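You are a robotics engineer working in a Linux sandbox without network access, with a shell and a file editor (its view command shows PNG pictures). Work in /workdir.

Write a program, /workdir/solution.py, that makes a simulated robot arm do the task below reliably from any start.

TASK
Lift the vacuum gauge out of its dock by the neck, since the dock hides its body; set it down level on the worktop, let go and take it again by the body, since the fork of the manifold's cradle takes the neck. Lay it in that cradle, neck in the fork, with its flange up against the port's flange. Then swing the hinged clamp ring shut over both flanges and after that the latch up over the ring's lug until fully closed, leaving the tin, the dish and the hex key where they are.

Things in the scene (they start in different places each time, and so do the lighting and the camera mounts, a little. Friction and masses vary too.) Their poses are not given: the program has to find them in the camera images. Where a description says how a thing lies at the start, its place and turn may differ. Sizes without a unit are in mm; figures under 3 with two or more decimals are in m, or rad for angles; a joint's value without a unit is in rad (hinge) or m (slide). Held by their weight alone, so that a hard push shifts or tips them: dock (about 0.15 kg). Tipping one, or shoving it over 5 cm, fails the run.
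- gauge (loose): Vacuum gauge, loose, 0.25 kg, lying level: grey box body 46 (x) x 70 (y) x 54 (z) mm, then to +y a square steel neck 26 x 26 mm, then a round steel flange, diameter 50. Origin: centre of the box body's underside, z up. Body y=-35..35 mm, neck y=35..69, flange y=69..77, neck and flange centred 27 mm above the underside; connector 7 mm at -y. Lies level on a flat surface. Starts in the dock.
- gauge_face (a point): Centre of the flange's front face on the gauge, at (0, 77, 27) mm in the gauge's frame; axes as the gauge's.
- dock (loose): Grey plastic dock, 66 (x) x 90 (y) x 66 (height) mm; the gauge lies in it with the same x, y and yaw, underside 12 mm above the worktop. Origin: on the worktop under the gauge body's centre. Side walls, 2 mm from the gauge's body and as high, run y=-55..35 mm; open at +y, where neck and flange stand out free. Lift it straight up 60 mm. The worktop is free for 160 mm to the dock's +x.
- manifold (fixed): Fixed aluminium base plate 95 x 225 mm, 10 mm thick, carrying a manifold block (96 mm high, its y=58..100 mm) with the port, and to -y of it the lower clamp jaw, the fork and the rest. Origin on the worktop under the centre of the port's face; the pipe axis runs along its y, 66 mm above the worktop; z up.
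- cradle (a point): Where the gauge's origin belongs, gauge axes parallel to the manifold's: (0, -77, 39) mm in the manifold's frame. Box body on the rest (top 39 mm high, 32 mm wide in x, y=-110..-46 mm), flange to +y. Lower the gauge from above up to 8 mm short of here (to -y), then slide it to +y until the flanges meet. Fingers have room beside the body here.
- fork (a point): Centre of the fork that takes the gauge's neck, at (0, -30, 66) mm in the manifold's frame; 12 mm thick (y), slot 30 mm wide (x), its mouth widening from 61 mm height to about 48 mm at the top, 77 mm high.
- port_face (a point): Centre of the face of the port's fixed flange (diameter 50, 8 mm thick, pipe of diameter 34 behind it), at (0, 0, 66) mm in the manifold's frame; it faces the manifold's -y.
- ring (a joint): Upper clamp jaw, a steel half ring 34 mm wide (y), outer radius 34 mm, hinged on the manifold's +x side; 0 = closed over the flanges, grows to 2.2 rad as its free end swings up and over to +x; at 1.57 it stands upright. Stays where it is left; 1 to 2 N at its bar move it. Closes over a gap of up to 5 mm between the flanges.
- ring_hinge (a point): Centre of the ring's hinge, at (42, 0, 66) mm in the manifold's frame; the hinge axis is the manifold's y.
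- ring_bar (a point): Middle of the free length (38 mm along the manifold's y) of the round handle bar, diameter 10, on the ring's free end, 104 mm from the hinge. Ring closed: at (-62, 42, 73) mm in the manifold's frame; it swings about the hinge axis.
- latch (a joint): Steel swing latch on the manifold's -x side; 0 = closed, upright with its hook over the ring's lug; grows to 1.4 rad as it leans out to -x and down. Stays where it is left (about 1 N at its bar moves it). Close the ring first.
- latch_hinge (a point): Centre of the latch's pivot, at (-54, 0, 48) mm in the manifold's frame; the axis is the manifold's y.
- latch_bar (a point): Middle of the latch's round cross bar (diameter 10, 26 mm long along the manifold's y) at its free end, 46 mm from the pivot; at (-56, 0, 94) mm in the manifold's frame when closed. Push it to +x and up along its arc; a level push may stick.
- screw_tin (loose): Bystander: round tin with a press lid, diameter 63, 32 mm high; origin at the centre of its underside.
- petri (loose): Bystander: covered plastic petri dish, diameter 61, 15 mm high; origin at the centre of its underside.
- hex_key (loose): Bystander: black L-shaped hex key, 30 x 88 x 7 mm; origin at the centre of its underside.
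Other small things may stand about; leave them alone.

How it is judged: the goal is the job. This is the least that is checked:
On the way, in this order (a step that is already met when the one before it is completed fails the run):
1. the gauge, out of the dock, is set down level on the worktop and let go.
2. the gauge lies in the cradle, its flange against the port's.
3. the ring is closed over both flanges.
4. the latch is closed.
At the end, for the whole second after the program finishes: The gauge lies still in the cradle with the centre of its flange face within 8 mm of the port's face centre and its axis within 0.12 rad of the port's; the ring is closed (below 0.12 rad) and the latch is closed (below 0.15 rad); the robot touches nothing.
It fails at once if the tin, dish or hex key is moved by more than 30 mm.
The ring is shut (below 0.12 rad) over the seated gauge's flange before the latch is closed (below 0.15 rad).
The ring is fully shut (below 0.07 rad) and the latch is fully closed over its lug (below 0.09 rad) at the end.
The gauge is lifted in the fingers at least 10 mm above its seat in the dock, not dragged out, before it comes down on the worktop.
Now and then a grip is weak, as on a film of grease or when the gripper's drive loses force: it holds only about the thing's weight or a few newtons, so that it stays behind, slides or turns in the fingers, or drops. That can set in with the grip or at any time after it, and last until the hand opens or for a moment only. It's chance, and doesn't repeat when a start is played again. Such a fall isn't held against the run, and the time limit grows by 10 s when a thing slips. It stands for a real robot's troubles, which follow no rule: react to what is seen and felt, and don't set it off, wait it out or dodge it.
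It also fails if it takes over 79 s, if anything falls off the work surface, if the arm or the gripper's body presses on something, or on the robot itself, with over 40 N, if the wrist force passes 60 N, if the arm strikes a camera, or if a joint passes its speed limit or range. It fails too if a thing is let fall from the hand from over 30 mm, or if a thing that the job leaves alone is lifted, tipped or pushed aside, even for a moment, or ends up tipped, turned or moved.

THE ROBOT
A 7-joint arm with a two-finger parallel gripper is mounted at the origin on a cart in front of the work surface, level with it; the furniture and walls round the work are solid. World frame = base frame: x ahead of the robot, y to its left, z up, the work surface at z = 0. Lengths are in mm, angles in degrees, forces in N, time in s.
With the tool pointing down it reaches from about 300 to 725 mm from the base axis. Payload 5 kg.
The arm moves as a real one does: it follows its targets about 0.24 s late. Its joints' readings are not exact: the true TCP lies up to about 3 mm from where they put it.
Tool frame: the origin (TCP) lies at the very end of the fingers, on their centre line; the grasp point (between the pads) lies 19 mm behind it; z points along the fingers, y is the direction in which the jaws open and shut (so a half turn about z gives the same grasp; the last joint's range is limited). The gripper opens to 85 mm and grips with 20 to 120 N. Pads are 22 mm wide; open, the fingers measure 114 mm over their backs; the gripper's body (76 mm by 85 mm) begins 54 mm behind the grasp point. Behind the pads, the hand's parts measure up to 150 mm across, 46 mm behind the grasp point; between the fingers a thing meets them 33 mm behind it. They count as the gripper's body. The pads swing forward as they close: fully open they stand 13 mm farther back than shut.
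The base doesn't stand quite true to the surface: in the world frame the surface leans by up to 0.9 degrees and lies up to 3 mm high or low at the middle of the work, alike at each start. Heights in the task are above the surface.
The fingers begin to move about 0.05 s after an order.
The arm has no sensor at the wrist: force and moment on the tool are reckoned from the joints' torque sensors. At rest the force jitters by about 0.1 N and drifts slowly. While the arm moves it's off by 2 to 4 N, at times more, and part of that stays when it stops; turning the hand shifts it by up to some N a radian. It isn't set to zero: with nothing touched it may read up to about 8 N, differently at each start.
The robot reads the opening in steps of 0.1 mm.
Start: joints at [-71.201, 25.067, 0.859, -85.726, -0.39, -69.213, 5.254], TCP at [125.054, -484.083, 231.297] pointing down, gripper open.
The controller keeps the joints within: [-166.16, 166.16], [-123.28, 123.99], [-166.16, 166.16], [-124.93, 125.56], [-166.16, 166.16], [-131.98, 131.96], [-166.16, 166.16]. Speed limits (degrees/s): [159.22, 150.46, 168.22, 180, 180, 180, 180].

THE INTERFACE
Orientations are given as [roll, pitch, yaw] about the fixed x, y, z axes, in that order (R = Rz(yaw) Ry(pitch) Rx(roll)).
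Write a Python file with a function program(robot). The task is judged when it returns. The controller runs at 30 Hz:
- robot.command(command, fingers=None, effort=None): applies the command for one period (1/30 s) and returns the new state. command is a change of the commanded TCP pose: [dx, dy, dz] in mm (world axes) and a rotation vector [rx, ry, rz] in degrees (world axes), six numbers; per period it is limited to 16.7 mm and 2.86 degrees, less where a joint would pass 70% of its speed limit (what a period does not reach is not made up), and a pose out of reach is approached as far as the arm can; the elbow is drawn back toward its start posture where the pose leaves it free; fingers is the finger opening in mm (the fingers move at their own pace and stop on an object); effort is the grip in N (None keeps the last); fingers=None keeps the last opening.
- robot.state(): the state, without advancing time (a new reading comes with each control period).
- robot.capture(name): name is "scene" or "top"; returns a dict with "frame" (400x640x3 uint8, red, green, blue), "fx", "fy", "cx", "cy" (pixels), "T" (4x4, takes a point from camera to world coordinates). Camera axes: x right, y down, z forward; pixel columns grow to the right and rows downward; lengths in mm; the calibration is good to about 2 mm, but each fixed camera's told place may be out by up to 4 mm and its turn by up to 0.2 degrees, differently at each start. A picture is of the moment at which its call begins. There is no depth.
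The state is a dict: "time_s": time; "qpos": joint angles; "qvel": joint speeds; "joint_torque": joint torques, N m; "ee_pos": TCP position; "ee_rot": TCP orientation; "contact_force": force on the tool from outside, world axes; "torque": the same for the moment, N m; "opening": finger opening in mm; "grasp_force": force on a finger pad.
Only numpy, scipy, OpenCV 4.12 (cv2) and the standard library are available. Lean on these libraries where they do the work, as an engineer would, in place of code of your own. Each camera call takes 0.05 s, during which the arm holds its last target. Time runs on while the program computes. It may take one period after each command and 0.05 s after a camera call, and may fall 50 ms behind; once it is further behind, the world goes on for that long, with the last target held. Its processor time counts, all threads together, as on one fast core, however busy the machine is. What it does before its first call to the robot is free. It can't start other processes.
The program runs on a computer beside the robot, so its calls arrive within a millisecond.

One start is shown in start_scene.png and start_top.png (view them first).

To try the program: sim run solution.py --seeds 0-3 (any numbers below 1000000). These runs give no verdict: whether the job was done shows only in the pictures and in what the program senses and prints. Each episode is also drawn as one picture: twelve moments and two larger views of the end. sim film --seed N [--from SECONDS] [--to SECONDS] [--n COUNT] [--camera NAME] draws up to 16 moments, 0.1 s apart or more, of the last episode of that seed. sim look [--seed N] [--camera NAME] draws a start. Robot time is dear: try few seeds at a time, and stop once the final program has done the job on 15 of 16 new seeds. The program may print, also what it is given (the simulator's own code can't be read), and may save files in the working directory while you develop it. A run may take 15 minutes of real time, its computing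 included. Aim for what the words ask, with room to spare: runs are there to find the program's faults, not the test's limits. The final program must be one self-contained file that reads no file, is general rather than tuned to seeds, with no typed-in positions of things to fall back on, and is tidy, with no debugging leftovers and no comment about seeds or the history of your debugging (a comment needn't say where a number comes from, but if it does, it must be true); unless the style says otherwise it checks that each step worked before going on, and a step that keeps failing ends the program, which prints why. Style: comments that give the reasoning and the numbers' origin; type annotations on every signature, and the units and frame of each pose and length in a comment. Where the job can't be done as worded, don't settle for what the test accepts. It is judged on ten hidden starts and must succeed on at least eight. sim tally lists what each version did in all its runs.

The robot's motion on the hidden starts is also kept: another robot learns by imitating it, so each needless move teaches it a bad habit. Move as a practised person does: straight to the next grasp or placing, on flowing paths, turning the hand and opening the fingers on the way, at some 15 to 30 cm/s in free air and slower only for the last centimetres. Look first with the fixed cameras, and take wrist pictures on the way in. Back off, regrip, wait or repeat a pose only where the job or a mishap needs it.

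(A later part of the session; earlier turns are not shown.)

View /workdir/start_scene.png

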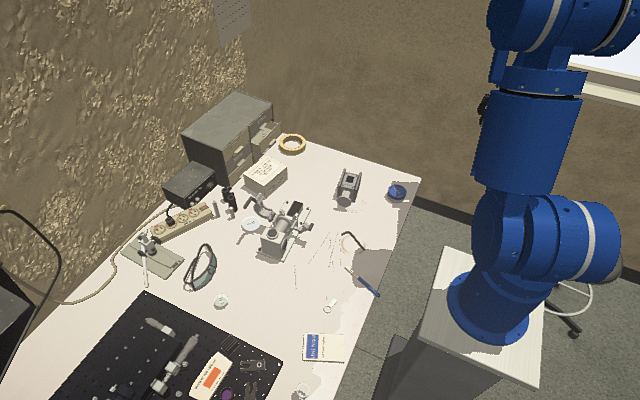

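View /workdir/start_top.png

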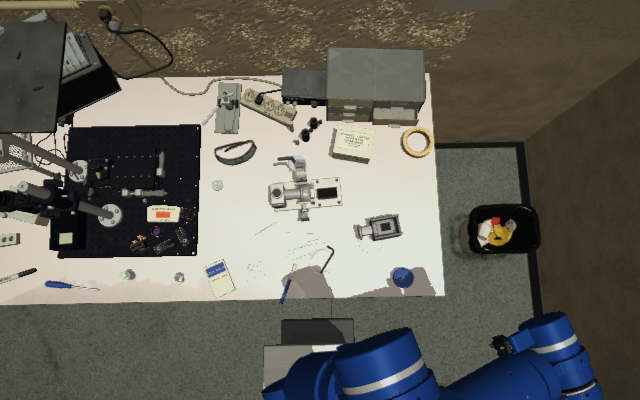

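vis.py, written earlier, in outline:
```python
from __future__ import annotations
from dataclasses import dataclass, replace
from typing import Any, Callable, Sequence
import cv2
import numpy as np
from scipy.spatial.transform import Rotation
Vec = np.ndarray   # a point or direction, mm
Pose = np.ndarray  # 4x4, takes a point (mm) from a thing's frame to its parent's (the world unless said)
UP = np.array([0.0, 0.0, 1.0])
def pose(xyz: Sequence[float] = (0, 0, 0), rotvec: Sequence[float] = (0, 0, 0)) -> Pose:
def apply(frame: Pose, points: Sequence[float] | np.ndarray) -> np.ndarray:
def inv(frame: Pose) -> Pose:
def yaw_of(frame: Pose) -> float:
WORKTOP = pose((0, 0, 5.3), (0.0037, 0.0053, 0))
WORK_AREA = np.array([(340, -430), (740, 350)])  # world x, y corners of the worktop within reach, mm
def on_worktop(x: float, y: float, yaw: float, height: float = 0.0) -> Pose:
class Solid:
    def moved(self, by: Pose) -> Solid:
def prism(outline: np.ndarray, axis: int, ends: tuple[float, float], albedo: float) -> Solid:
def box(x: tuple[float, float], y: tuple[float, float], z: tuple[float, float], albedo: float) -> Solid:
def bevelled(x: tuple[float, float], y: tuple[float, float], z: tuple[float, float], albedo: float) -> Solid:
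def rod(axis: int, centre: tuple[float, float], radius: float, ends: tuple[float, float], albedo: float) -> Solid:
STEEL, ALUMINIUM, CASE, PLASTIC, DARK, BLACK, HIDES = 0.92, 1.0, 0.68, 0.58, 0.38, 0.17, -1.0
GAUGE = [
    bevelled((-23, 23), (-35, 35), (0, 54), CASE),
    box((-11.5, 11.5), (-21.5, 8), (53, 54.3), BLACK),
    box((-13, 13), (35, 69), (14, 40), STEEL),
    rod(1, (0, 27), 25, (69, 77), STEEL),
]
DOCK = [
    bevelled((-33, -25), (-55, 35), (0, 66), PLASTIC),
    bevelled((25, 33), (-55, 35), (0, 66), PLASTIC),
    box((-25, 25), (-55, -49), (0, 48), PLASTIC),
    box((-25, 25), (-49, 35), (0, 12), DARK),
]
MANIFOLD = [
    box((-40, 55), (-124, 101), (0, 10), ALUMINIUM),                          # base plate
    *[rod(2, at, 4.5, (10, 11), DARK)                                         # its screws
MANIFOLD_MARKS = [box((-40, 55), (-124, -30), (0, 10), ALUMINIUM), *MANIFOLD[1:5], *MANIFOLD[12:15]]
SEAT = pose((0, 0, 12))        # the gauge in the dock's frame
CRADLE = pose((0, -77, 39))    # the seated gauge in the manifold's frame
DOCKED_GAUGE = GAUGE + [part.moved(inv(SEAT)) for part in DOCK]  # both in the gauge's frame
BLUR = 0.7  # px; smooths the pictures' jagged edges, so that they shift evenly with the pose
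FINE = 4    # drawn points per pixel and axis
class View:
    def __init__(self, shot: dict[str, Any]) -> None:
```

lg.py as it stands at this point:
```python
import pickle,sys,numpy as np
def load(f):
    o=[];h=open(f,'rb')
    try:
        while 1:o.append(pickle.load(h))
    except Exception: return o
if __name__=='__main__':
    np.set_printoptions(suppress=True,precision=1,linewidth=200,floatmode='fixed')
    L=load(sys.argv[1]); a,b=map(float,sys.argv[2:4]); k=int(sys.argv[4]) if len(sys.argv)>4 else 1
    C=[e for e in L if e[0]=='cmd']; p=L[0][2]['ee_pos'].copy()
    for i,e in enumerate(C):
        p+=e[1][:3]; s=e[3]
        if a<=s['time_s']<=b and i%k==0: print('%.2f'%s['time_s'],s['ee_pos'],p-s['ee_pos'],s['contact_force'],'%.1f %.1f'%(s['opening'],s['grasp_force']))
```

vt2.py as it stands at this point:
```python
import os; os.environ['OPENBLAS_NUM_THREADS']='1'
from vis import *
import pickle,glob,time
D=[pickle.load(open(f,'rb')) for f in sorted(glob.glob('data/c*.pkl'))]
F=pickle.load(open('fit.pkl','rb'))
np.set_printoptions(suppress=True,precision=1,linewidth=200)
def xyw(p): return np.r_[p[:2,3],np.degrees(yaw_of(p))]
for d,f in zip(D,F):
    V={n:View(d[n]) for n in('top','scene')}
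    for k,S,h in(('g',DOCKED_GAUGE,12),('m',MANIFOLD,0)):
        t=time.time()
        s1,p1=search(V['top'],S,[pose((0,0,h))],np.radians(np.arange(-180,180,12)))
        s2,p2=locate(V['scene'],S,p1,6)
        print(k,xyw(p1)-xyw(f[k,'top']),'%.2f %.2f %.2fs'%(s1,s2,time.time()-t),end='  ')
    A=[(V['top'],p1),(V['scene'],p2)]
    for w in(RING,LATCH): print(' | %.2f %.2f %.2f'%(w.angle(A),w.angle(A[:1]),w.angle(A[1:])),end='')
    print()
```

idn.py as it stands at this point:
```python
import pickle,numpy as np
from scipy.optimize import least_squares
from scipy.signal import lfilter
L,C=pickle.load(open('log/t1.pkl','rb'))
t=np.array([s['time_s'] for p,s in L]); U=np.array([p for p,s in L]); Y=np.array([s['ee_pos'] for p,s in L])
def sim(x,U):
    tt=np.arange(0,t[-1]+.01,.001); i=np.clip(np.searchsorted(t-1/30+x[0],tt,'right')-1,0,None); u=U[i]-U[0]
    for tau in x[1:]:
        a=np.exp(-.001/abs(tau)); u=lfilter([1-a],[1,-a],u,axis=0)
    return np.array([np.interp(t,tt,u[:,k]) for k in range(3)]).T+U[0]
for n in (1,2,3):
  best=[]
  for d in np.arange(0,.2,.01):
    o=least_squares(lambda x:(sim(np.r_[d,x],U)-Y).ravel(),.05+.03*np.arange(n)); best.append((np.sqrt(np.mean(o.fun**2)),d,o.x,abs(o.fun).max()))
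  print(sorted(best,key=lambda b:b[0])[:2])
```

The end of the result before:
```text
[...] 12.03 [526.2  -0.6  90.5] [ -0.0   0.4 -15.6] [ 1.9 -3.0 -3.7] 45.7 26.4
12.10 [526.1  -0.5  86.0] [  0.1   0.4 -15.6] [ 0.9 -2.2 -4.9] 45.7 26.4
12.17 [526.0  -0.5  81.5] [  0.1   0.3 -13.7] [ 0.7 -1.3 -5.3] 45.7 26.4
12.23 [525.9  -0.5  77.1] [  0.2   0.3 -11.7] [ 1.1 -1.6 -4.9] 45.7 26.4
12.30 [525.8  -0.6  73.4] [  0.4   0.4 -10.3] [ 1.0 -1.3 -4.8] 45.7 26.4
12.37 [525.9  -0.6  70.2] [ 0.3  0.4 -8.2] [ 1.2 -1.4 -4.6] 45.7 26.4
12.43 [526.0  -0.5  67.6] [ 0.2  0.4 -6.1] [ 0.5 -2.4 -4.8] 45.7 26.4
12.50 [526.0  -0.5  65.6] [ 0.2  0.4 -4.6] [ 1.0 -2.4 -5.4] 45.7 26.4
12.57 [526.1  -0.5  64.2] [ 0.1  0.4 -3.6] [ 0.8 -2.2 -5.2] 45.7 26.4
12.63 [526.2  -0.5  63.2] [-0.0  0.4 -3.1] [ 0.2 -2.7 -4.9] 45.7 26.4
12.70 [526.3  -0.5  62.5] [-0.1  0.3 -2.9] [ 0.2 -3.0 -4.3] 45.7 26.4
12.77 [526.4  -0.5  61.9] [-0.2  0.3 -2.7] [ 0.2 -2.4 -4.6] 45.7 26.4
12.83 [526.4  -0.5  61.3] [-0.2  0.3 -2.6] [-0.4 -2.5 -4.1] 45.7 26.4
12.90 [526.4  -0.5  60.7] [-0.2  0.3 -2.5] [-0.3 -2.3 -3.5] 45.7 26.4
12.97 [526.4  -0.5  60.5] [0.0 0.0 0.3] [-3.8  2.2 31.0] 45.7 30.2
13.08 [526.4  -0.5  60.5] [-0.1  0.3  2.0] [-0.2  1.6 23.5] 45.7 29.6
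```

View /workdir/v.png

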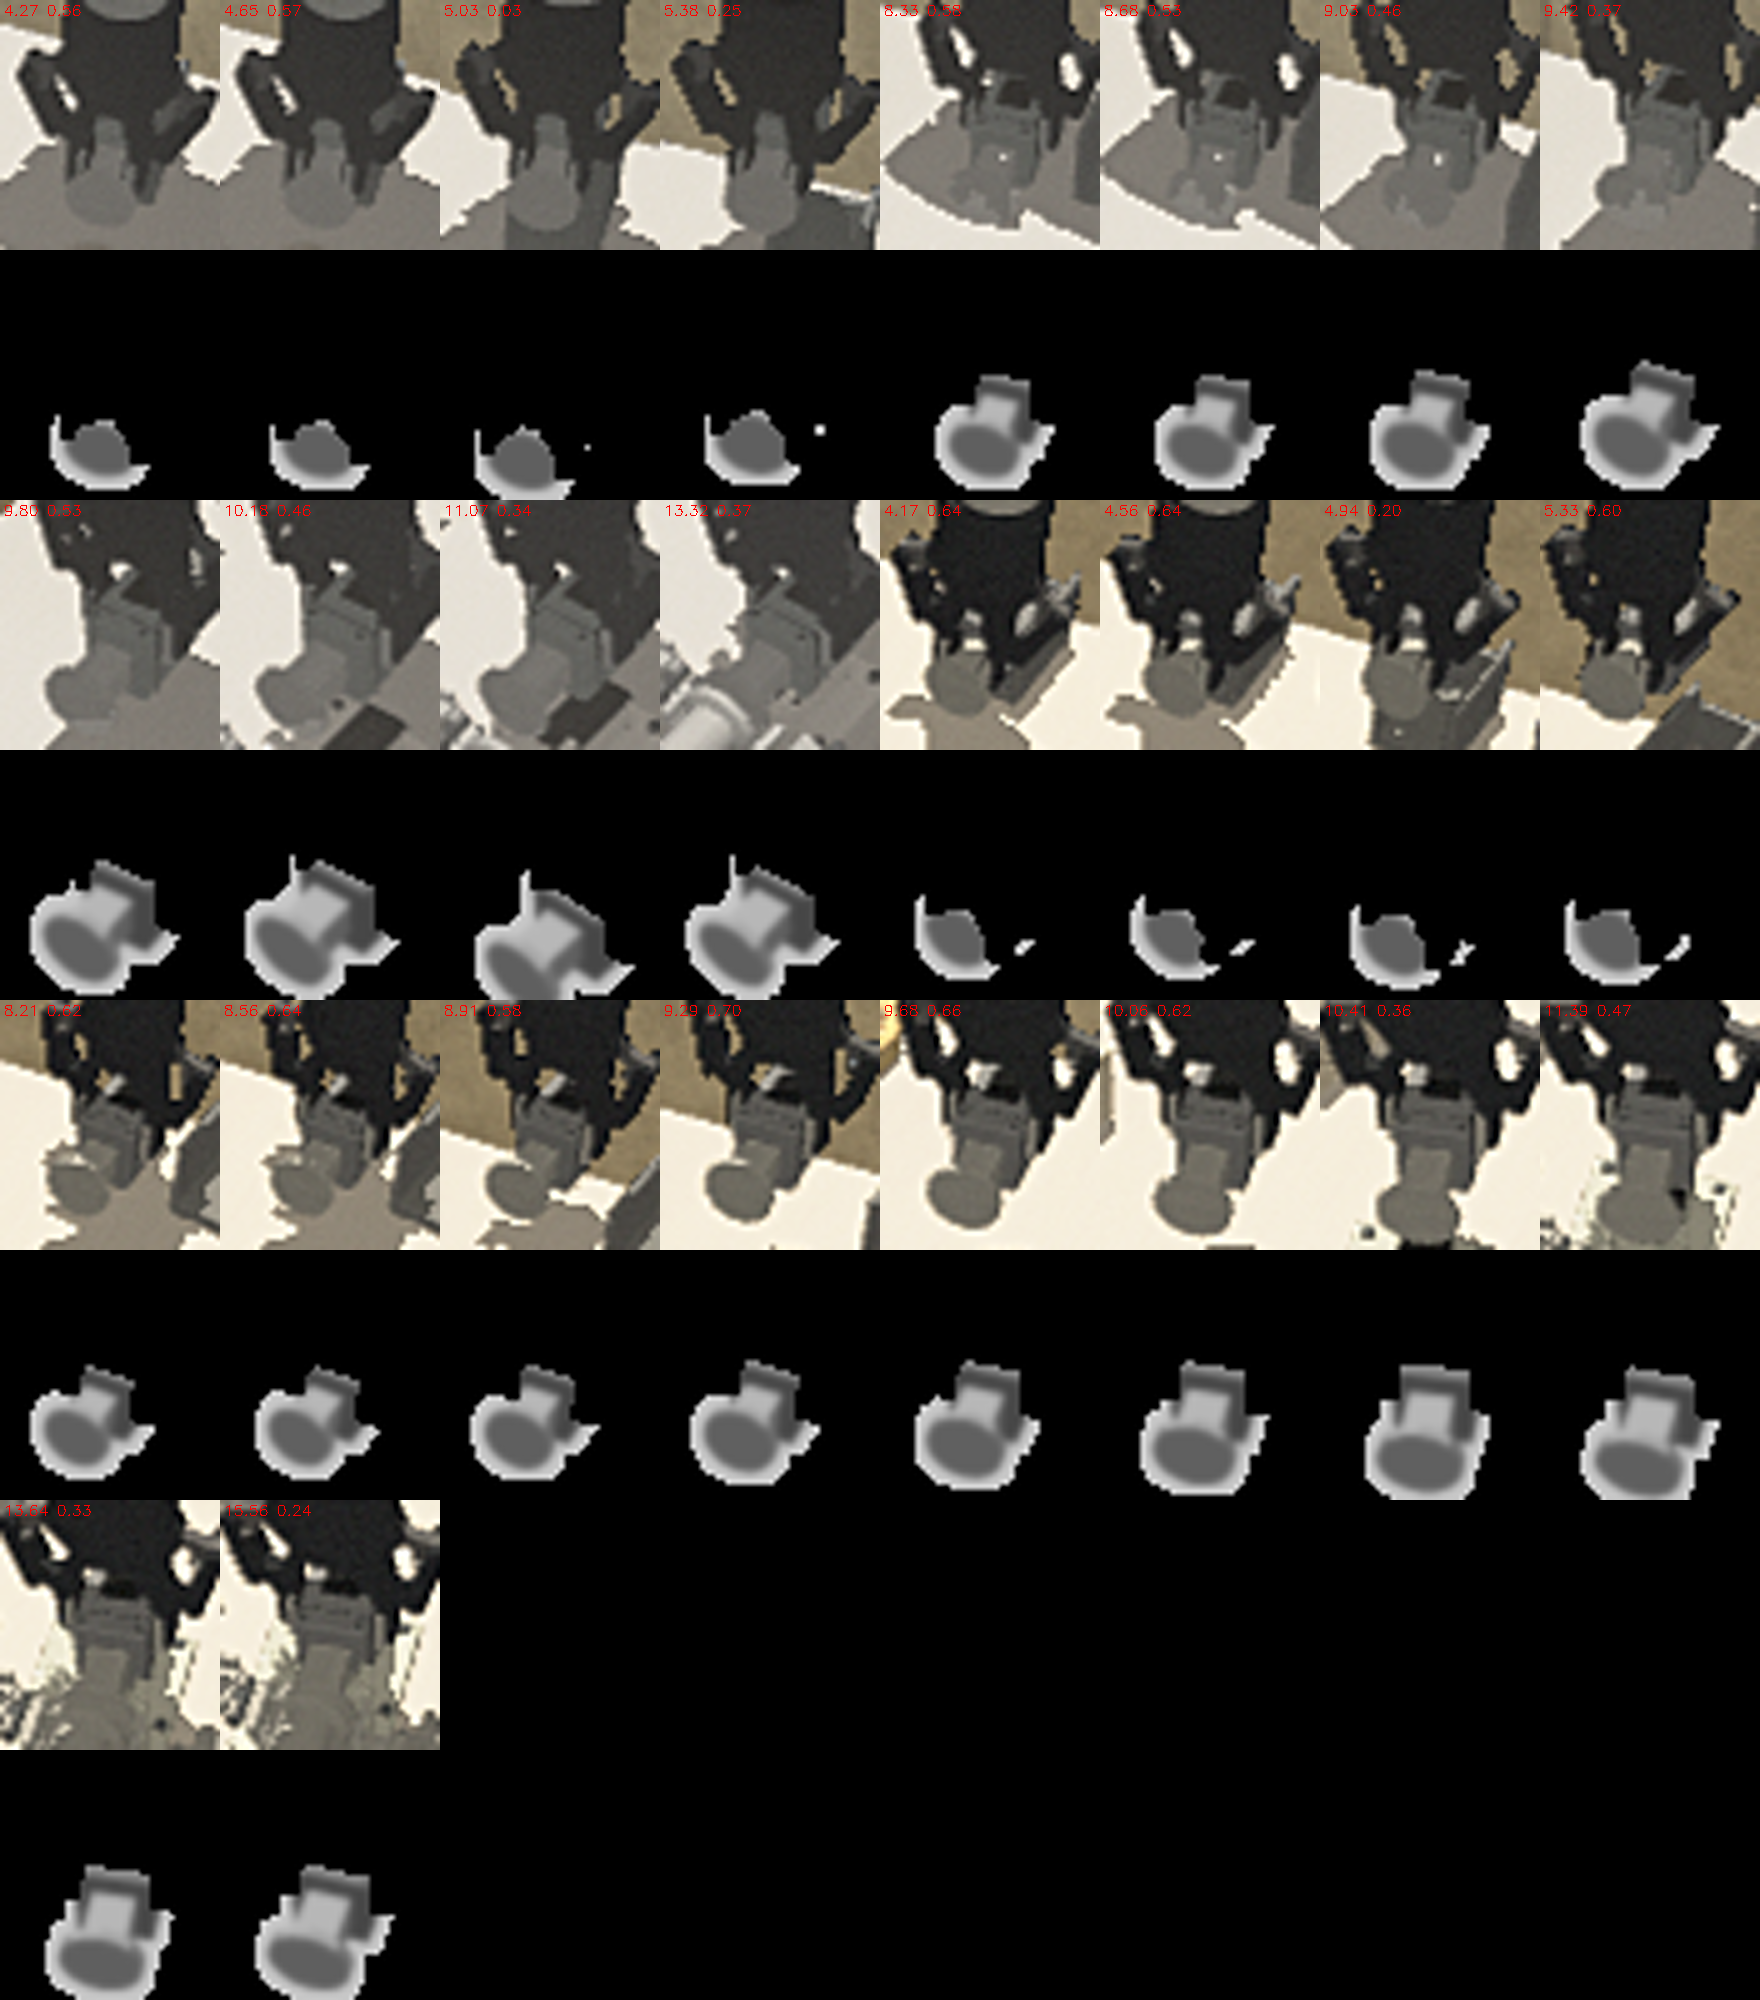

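```bash
cd /workdir; cat > hm.py <<'E'
from vis import *
def link(a,b,thick,half,alb=BLACK):
    a,b=np.array(a,float),np.array(b,float); d=(b-a)/np.linalg.norm(b-a)*thick/2; n=np.array([-d[1],d[0]])
    return prism(np.array([a-d*.7-n,b+d*.7-n,b+d*.7+n,a-d*.7+n]),0,(-half,half),alb)
P0=dict(t1=9,w1=18,t2=12,w2=13,t3=12,w3=10,tp=8,tb=14,tip=44.5,bx=32,by=38,bz=-92,br=38,fy=18,fz=-6.5,ky=31.5,t4=14,w4=12,bz2=-125)
def hand(o,p=P0):
    y=o/2+7.5; z=-101.7+np.sqrt(57.5**2-(y-13.2)**2); d=np.arctan2(37,44)-np.arcsin((y-13.2)/57.5)
    k=complex(30.6,-107.7)+complex(p['ky'],-3.8)*np.exp(1j*d); K=(k.real,k.imag); F=(y+p['fy'],z+p['fz'])
    f=[link((13.2,-101.7),(y,z),p['t1'],p['w1']),link((y,z),F,p['t2'],p['w2']),link(F,K,p['t3'],p['w3']),link((30.6,-107.7),K,p['t4'],p['w4']),
       prism(np.array([(o/2,z+6),(o/2+p['tb'],z+6),(o/2+p['tp'],z+p['tip']),(o/2,z+p['tip'])]),0,(-11,11),BLACK)]
    return f+[s.moved(pose(rotvec=(0,0,np.pi))) for s in f]+[box((-p['bx'],p['bx']),(-p['by'],p['by']),(p['bz2'],p['bz']),BLACK),rod(2,(0,0),p['br'],(-165,p['bz2']),BLACK)]
E
cat > ht.py <<'E'
import os; os.environ['OPENBLAS_NUM_THREADS']='1'
from hm import *
from lg import load
import pickle
np.set_printoptions(suppress=True,precision=1,linewidth=200,floatmode='fixed')
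def tool(s): return pose(s["ee_pos"], Rotation.from_euler("xyz", s["ee_rot"], degrees=True).as_rotvec())
L,C=pickle.load(open('log/t1.pkl','rb'))
items=[('t1',c[0],c[1],None) for c in C]
for f in('log/r14451_859.pkl','log/r14451_847.pkl','log/r14452_244.pkl'):
    for e in load(f):
        if e[0]=='cap': cap=e
        if e[0]=='note' and e[2]=='see': items.append((f,cap[2],cap[3],e[3]['grasp']))
if __name__=='__main__':
  ims=[]
  for f,s,c,g in items:
    v=View(c); T=tool(s); S=hand(s['opening'])+([x.moved(inv(g)) for x in GAUGE] if g is not None else [])
    w=shifted(v,T,match(v,draw(v,S,T),4)[1]); w=refine(v,S,w,level_freedoms(w)[:2],5); dr=draw(v,S,w)
    print(f,'%.2f'%s['time_s'],s['ee_pos'],(w-T)[:2,3],'%.2f'%match(v,dr,0)[0],np.linalg.norm(s['qvel']).round())
    ims.append(np.vstack([cv2.resize(x.astype(np.uint8),(300,330),interpolation=cv2.INTER_CUBIC) for x in(255*(dr.patch(v)/255)**.6,255*(200*dr.cover@dr.shades/255)**.6)]))
  ims=[ims[i] for i in(0,1,2,3,4,8,12,16,19,22,25,33)]
  cv2.imwrite('v.png',np.vstack([np.hstack(ims[i:i+6]) for i in(0,6)]))
E
python3 ht.py
```

View /workdir/v.png

```text
t1 4.00 [ 620.3 -220.0  200.5] [-0.3  4.3] 0.49 0.0
t1 6.60 [ 619.9 -220.3   60.4] [0.4 1.2] 0.53 0.0
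t1 9.20 [ 620.0 -220.3  200.5] [-0.9  5.7] 0.43 0.0
t1 11.80 [539.5  -0.4 200.6] [0.3 1.7] 0.53 1.0
log/r14451_859.pkl 4.22 [ 484.7 -251.1   32.7] [-7.8  2.2] 0.45 1.0
log/r14451_859.pkl 4.60 [ 481.4 -249.4   34.3] [-7.7  2.4] 0.46 17.0
log/r14451_859.pkl 4.98 [ 485.0 -251.5   92.8] [-7.7  2.0] 0.44 26.0
log/r14451_859.pkl 5.33 [ 513.6 -254.3  132.0] [-7.4  2.3] 0.47 49.0
log/r14451_859.pkl 8.28 [ 575.4 -292.4   20.3] [-7.9  1.2] 0.48 1.0
log/r14451_859.pkl 8.63 [ 572.1 -291.8   21.1] [-8.3  2.3] 0.49 9.0
log/r14451_859.pkl 8.98 [ 573.2 -292.9   80.8] [-7.9  1.5] 0.49 27.0
log/r14451_859.pkl 9.37 [ 568.6 -230.0  122.3] [-7.2  0.8] 0.48 57.0
log/r14451_859.pkl 9.75 [ 557.6 -134.2  126.5] [-6.5 -2.3] 0.44 57.0
log/r14451_859.pkl 10.13 [562.3 -58.7 123.4] [-6.3 -2.3] 0.43 19.0
log/r14451_859.pkl 11.02 [560.4 -50.9 104.9] [-6.5 -1.8] 0.40 1.0
log/r14451_859.pkl 13.27 [561.1 -49.6  59.9] [-6.6 -1.5] 0.41 0.0
log/r14451_847.pkl 4.12 [ 492.5 -289.8   32.6] [-0.8  3.8] 0.53 0.0
log/r14451_847.pkl 4.51 [ 489.9 -288.7   34.2] [-0.5  3.7] 0.52 15.0
log/r14451_847.pkl 4.89 [ 491.1 -292.2   93.1] [0.3 4.5] 0.48 25.0
log/r14451_847.pkl 5.28 [ 529.2 -297.9  134.4] [0.2 4.4] 0.53 56.0
log/r14451_847.pkl 8.16 [ 572.6 -348.3   19.9] [-0.0  3.2] 0.52 1.0
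log/r14451_847.pkl 8.51 [ 569.4 -347.8   21.1] [0.0 3.4] 0.49 9.0
log/r14451_847.pkl 8.86 [ 570.7 -349.1   80.7] [0.0 2.9] 0.48 25.0
log/r14451_847.pkl 9.24 [ 579.0 -284.1  121.2] [-0.2  3.0] 0.51 36.0
log/r14451_847.pkl 9.62 [ 591.9 -185.3  125.3] [0.1 1.6] 0.52 31.0
log/r14451_847.pkl 10.01 [601.6 -89.3 126.4] [0.7 0.3] 0.52 27.0
log/r14451_847.pkl 10.36 [605.4  -2.1 124.1] [ 0.8 -0.3] 0.46 25.0
log/r14451_847.pkl 11.34 [601.9  31.3 104.4] [ 0.9 -0.1] 0.48 2.0
log/r14451_847.pkl 13.59 [604.0  32.0  60.0] [ 0.7 -0.1] 0.43 1.0
log/r14451_847.pkl 15.51 [601.7  41.1  60.4] [ 0.7 -0.3] 0.41 1.0
log/r14452_244.pkl 4.90 [605.5 -94.5  32.6] [-6.2  8.4] 0.44 0.0
log/r14452_244.pkl 5.28 [602.2 -93.8  33.8] [-5.9  7.9] 0.44 16.0
log/r14452_244.pkl 5.67 [605.5 -96.4  93.6] [-6.5  9.7] 0.42 25.0
log/r14452_244.pkl 6.05 [644.5 -97.2 136.9] [-5.8  7.6] 0.46 72.0
log/r14452_244.pkl 8.87 [ 687.3 -153.7   20.2] [-6.2  8.4] 0.49 1.0
log/r14452_244.pkl 9.25 [ 683.2 -152.2   22.1] [-6.2  8.8] 0.46 12.0
log/r14452_244.pkl 9.63 [ 685.3 -147.3   95.4] [-6.0  8.8] 0.41 31.0
log/r14452_244.pkl 9.98 [ 630.2 -112.9  123.5] [-5.3  7.7] 0.41 84.0
log/r14452_244.pkl 10.37 [549.5 -58.2 128.3] [-3.5  6.7] 0.45 55.0
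log/r14452_244.pkl 11.52 [526.5  -0.6 105.7] [-4.9  7.4] 0.36 1.0
log/r14452_244.pkl 12.97 [526.4  -0.5  60.5] [-5.0  6.6] 0.42 1.0
```

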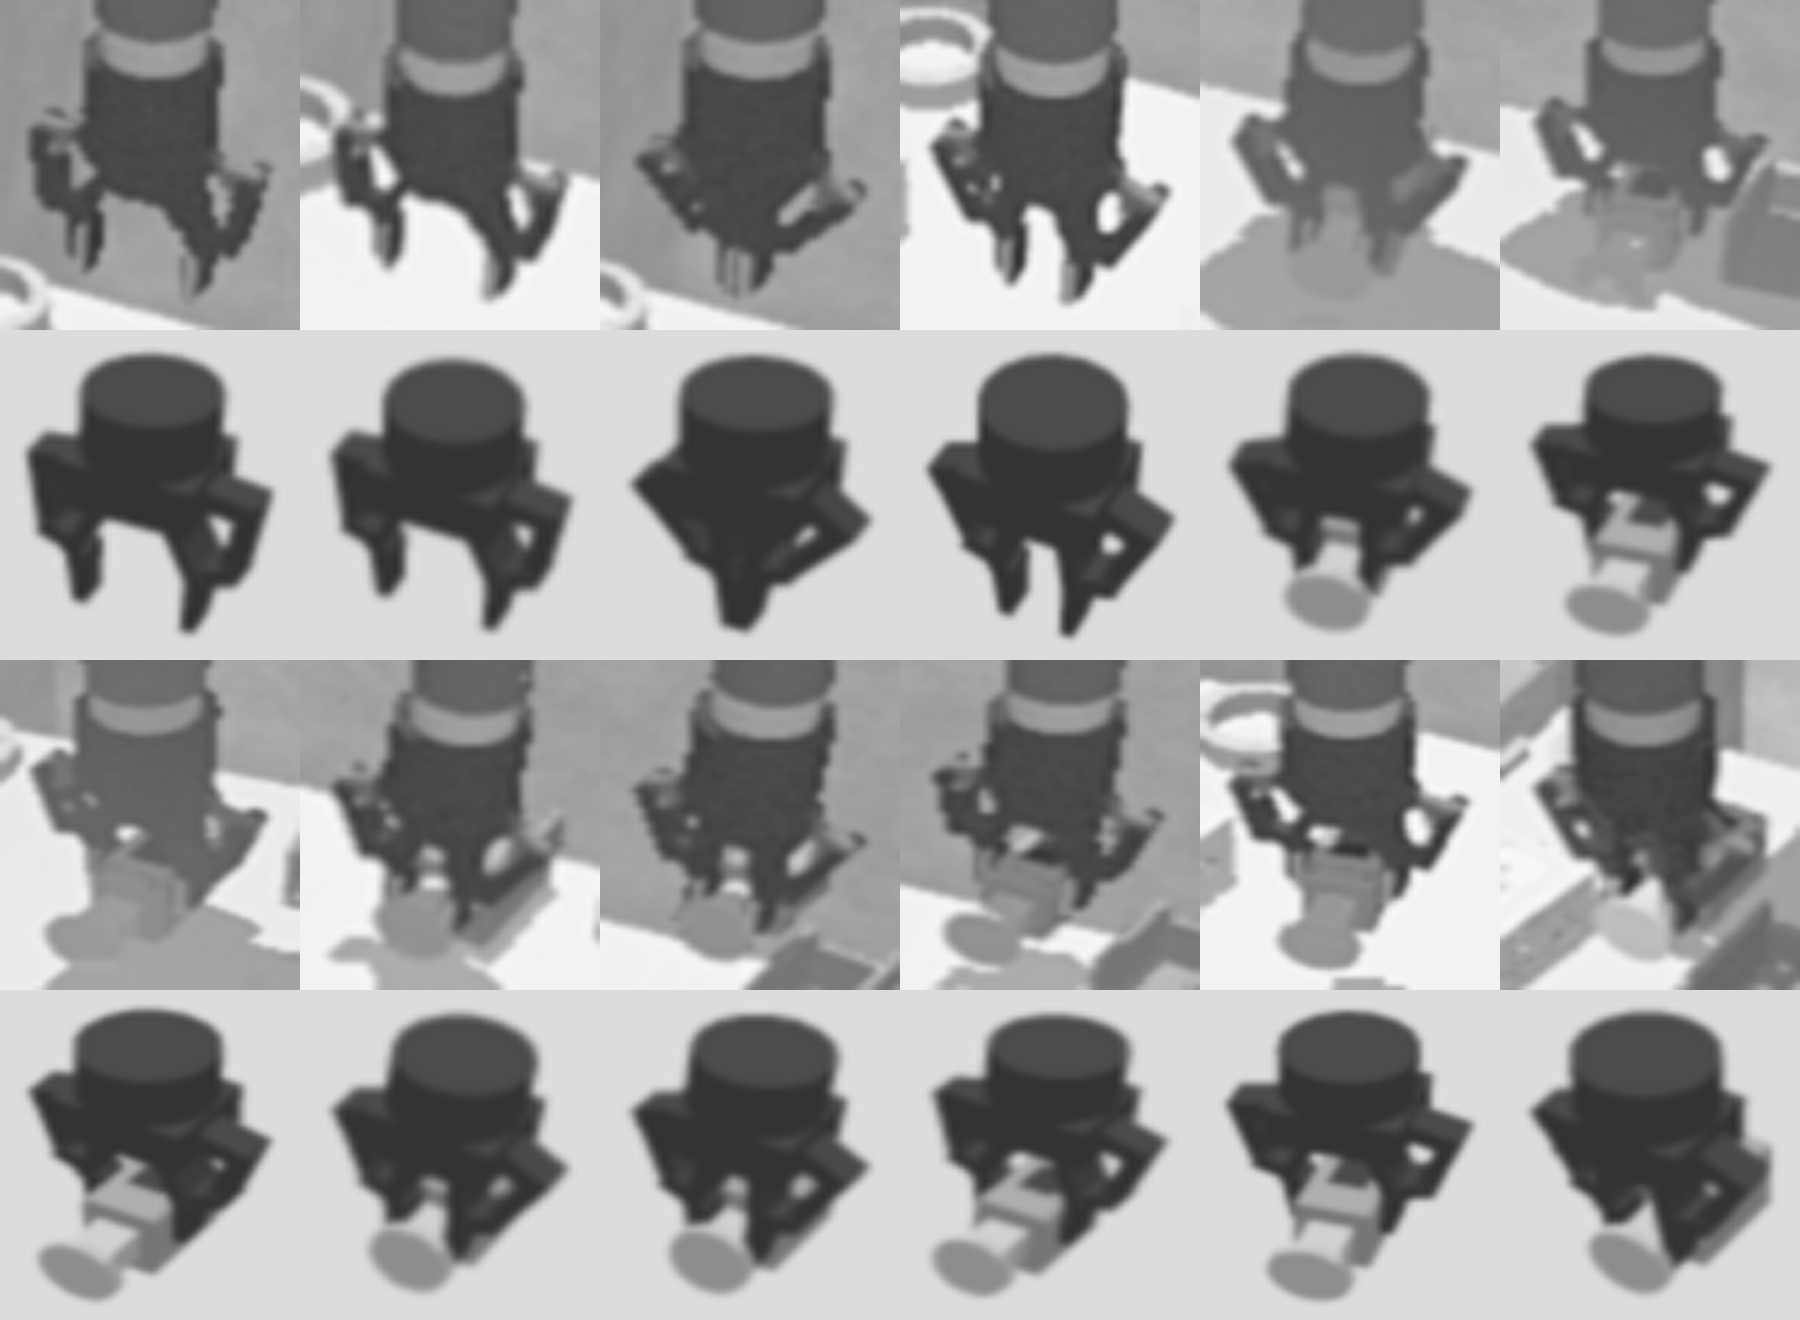

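```bash
cd /workdir; python3 - <<'E'
s=open('hm.py').read()
s=s.replace("bz2=-125)","bz2=-125,a0=-160,ar=31,a1=-178,wr=31,pw=6.5)")
s=s.replace("rod(2,(0,0),p['br'],(-165,p['bz2']),BLACK)]","rod(2,(0,0),p['br'],(p['a0'],p['bz2']),BLACK),rod(2,(0,0),p['ar'],(p['a1'],p['a0']),STEEL),rod(2,(0,0),p['wr'],(p['a1']-20,p['a1']),DARK),rod(2,(0,0),p['wr']+6,(-260,p['a1']-20),HIDES)]")
s=s.replace("(o/2,z+6),(o/2+p['tb'],z+6),(o/2+p['tp'],z+p['tip']),(o/2,z+p['tip'])]),0,(-11,11),BLACK)]","(o/2+p['pw'],z+6),(o/2+p['tb'],z+6),(o/2+p['tp'],z+p['tip']),(o/2+p['pw'],z+p['tip'])]),0,(-11,11),BLACK),box((-11,11),(o/2,o/2+p['pw']),(z+7,z+44.5),DARK)]")
open('hm.py','w').write(s)
E
cat > tune2.py <<'E'
from ht import *
from multiprocessing import Pool
V=[View(i[2]) for i in items]; idx=list(range(4))*2+list(range(4,len(items),2))
def mk(p,i):
    f,s,c,g=items[i]; return hand(s['opening'],p)+([x.moved(inv(g)) for x in GAUGE] if g is not None else [])
def one(a):
    p,i,w=a; dr=draw(V[i],mk(p,i),w); seen=slopes(dr.patch(V[i]))[dr.used].ravel()
    A=slopes(dr.cover)[dr.used].transpose(0,2,1).reshape(len(seen),-1); wt=np.ones(len(seen))
    for _ in range(2):
        c=np.linalg.solve((A.T*wt)@A+.1*np.eye(A.shape[1]),(A.T*wt)@seen+.1*150*dr.shades); r=seen-A@c; wt=1/(1+(r/6)**2)
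    return (np.log1p((r/6)**2)-np.log1p((seen/6)**2)).sum()-1500*match(V[i],dr,0)[0]
def ref(a):
    p,i,w=a; S=mk(p,i); w=shifted(V[i],w,match(V[i],draw(V[i],S,w),4)[1]); return refine(V[i],S,w,level_freedoms(w)[:2],5)
W={i:tool(items[i][1]) for i in range(len(items))}; P=P0
with Pool(4) as pool:
    cost=lambda p:sum(pool.map(one,[(p,i,W[i]) for i in idx]))
    for st in(2,2,1,1):
        W=dict(zip(W,pool.map(ref,[(P,i,w) for i,w in W.items()]))); b=cost(P); print(b,P,flush=True)
        for key in P:
            if key in('tip',):continue
            for sg in(st,-st):
                while True:
                    q={**P,key:P[key]+sg}
                    if q['tp']<=q['pw'] or min(q[k] for k in('t1','t2','t3','t4','pw'))<3: break
                    c=cost(q)
                    if c<b-10: b,P=c,q
                    else: break
print(P)
s=open('hm.py').read(); a=s.index('P0=');b=s.index('\n',a); open('hm.py','w').write(s[:a]+'P0='+repr(P)+s[b:])
E
time python3 tune2.py; python3 ht.py
```

View /workdir/v.png

```text
-40865.254487856095 {'t1': 9, 'w1': 18, 't2': 12, 'w2': 13, 't3': 12, 'w3': 10, 'tp': 8, 'tb': 14, 'tip': 44.5, 'bx': 32, 'by': 38, 'bz': -92, 'br': 38, 'fy': 18, 'fz': -6.5, 'ky': 31.5, 't4': 14, 'w4': 12, 'bz2': -125, 'a0': -160, 'ar': 31, 'a1': -178, 'wr': 31, 'pw': 6.5}
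-62940.98544509863 {'t1': 3, 'w1': 18, 't2': 8, 'w2': 11, 't3': 12, 'w3': 12, 'tp': 8, 'tb': 12, 'tip': 44.5, 'bx': 24, 'by': 26, 'bz': -84, 'br': 38, 'fy': 18, 'fz': -6.5, 'ky': 31.5, 't4': 4, 'w4': 8, 'bz2': -99, 'a0': -176, 'ar': 31, 'a1': -176, 'wr': 31, 'pw': 6.5}
-66037.40958211175 {'t1': 3, 'w1': 18, 't2': 6, 'w2': 9, 't3': 10, 'w3': 12, 'tp': 8, 'tb': 12, 'tip': 44.5, 'bx': 22, 'by': 26, 'bz': -84, 'br': 36, 'fy': 18, 'fz': -4.5, 'ky': 31.5, 't4': 4, 'w4': 8, 'bz2': -99, 'a0': -176, 'ar': 31, 'a1': -176, 'wr': 31, 'pw': 6.5}
-67246.7663657645 {'t1': 4, 'w1': 17, 't2': 7, 'w2': 9, 't3': 10, 'w3': 12, 'tp': 9, 'tb': 12, 'tip': 44.5, 'bx': 21, 'by': 25, 'bz': -83, 'br': 37, 'fy': 18, 'fz': -5.5, 'ky': 31.5, 't4': 3, 'w4': 7, 'bz2': -101, 'a0': -176, 'ar': 31, 'a1': -176, 'wr': 31, 'pw': 8.5}
{'t1': 5, 'w1': 16, 't2': 7, 'w2': 9, 't3': 10, 'w3': 12, 'tp': 9, 'tb': 13, 'tip': 44.5, 'bx': 20, 'by': 25, 'bz': -82, 'br': 37, 'fy': 18, 'fz': -5.5, 'ky': 31.5, 't4': 4, 'w4': 7, 'bz2': -102, 'a0': -176, 'ar': 31, 'a1': -176, 'wr': 31, 'pw': 8.5}
t1 4.00 [ 620.3 -220.0  200.5] [-1.3  5.9] 0.73 0.0
t1 6.60 [ 619.9 -220.3   60.4] [-0.6  4.5] 0.76 0.0
t1 9.20 [ 620.0 -220.3  200.5] [-1.6  6.1] 0.73 0.0
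t1 11.80 [539.5  -0.4 200.6] [-0.2  3.0] 0.75 1.0
log/r14451_859.pkl 4.22 [ 484.7 -251.1   32.7] [-8.2  2.3] 0.72 1.0
log/r14451_859.pkl 4.60 [ 481.4 -249.4   34.3] [-8.0  2.6] 0.72 17.0
log/r14451_859.pkl 4.98 [ 485.0 -251.5   92.8] [-7.8  2.5] 0.66 26.0
log/r14451_859.pkl 5.33 [ 513.6 -254.3  132.0] [-7.8  2.4] 0.67 49.0
log/r14451_859.pkl 8.28 [ 575.4 -292.4   20.3] [-9.0  2.9] 0.72 1.0
log/r14451_859.pkl 8.63 [ 572.1 -291.8   21.1] [-8.9  2.7] 0.72 9.0
log/r14451_859.pkl 8.98 [ 573.2 -292.9   80.8] [-9.0  2.5] 0.73 27.0
log/r14451_859.pkl 9.37 [ 568.6 -230.0  122.3] [-8.1  1.8] 0.70 57.0
log/r14451_859.pkl 9.75 [ 557.6 -134.2  126.5] [-7.4  0.3] 0.67 57.0
log/r14451_859.pkl 10.13 [562.3 -58.7 123.4] [-6.7 -0.5] 0.64 19.0
log/r14451_859.pkl 11.02 [560.4 -50.9 104.9] [-6.8 -0.2] 0.59 1.0
log/r14451_859.pkl 13.27 [561.1 -49.6  59.9] [-7.1 -0.1] 0.60 0.0
log/r14451_847.pkl 4.12 [ 492.5 -289.8   32.6] [-0.8  5.4] 0.69 0.0
log/r14451_847.pkl 4.51 [ 489.9 -288.7   34.2] [-0.9  5.5] 0.70 15.0
log/r14451_847.pkl 4.89 [ 491.1 -292.2   93.1] [-0.2  5.7] 0.66 25.0
log/r14451_847.pkl 5.28 [ 529.2 -297.9  134.4] [-0.3  5.5] 0.72 56.0
log/r14451_847.pkl 8.16 [ 572.6 -348.3   19.9] [-1.0  5.1] 0.67 1.0
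log/r14451_847.pkl 8.51 [ 569.4 -347.8   21.1] [-0.8  5.1] 0.67 9.0
log/r14451_847.pkl 8.86 [ 570.7 -349.1   80.7] [-0.7  4.8] 0.65 25.0
log/r14451_847.pkl 9.24 [ 579.0 -284.1  121.2] [-1.0  4.9] 0.69 36.0
log/r14451_847.pkl 9.62 [ 591.9 -185.3  125.3] [-0.9  4.0] 0.70 31.0
log/r14451_847.pkl 10.01 [601.6 -89.3 126.4] [-0.7  3.3] 0.69 27.0
log/r14451_847.pkl 10.36 [605.4  -2.1 124.1] [-0.6  2.4] 0.63 25.0
log/r14451_847.pkl 11.34 [601.9  31.3 104.4] [-0.4  2.0] 0.65 2.0
log/r14451_847.pkl 13.59 [604.0  32.0  60.0] [-0.4  2.0] 0.61 1.0
log/r14451_847.pkl 15.51 [601.7  41.1  60.4] [-0.3  1.8] 0.59 1.0
log/r14452_244.pkl 4.90 [605.5 -94.5  32.6] [-5.9  8.5] 0.61 0.0
log/r14452_244.pkl 5.28 [602.2 -93.8  33.8] [-5.5  8.4] 0.60 16.0
log/r14452_244.pkl 5.67 [605.5 -96.4  93.6] [-5.8  9.4] 0.62 25.0
log/r14452_244.pkl 6.05 [644.5 -97.2 136.9] [-6.0  8.4] 0.66 72.0
log/r14452_244.pkl 8.87 [ 687.3 -153.7   20.2] [-6.2  8.4] 0.64 1.0
log/r14452_244.pkl 9.25 [ 683.2 -152.2   22.1] [-6.2  8.7] 0.61 12.0
log/r14452_244.pkl 9.63 [ 685.3 -147.3   95.4] [-6.3  9.2] 0.60 31.0
log/r14452_244.pkl 9.98 [ 630.2 -112.9  123.5] [-5.0  8.2] 0.60 84.0
log/r14452_244.pkl 10.37 [549.5 -58.2 128.3] [-3.7  7.3] 0.64 55.0
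log/r14452_244.pkl 11.52 [526.5  -0.6 105.7] [-4.6  7.3] 0.48 1.0
log/r14452_244.pkl 12.97 [526.4  -0.5  60.5] [-4.7  7.1] 0.57 1.0

real	0m20.551s
user	1m7.047s
sys	0m4.306s
```

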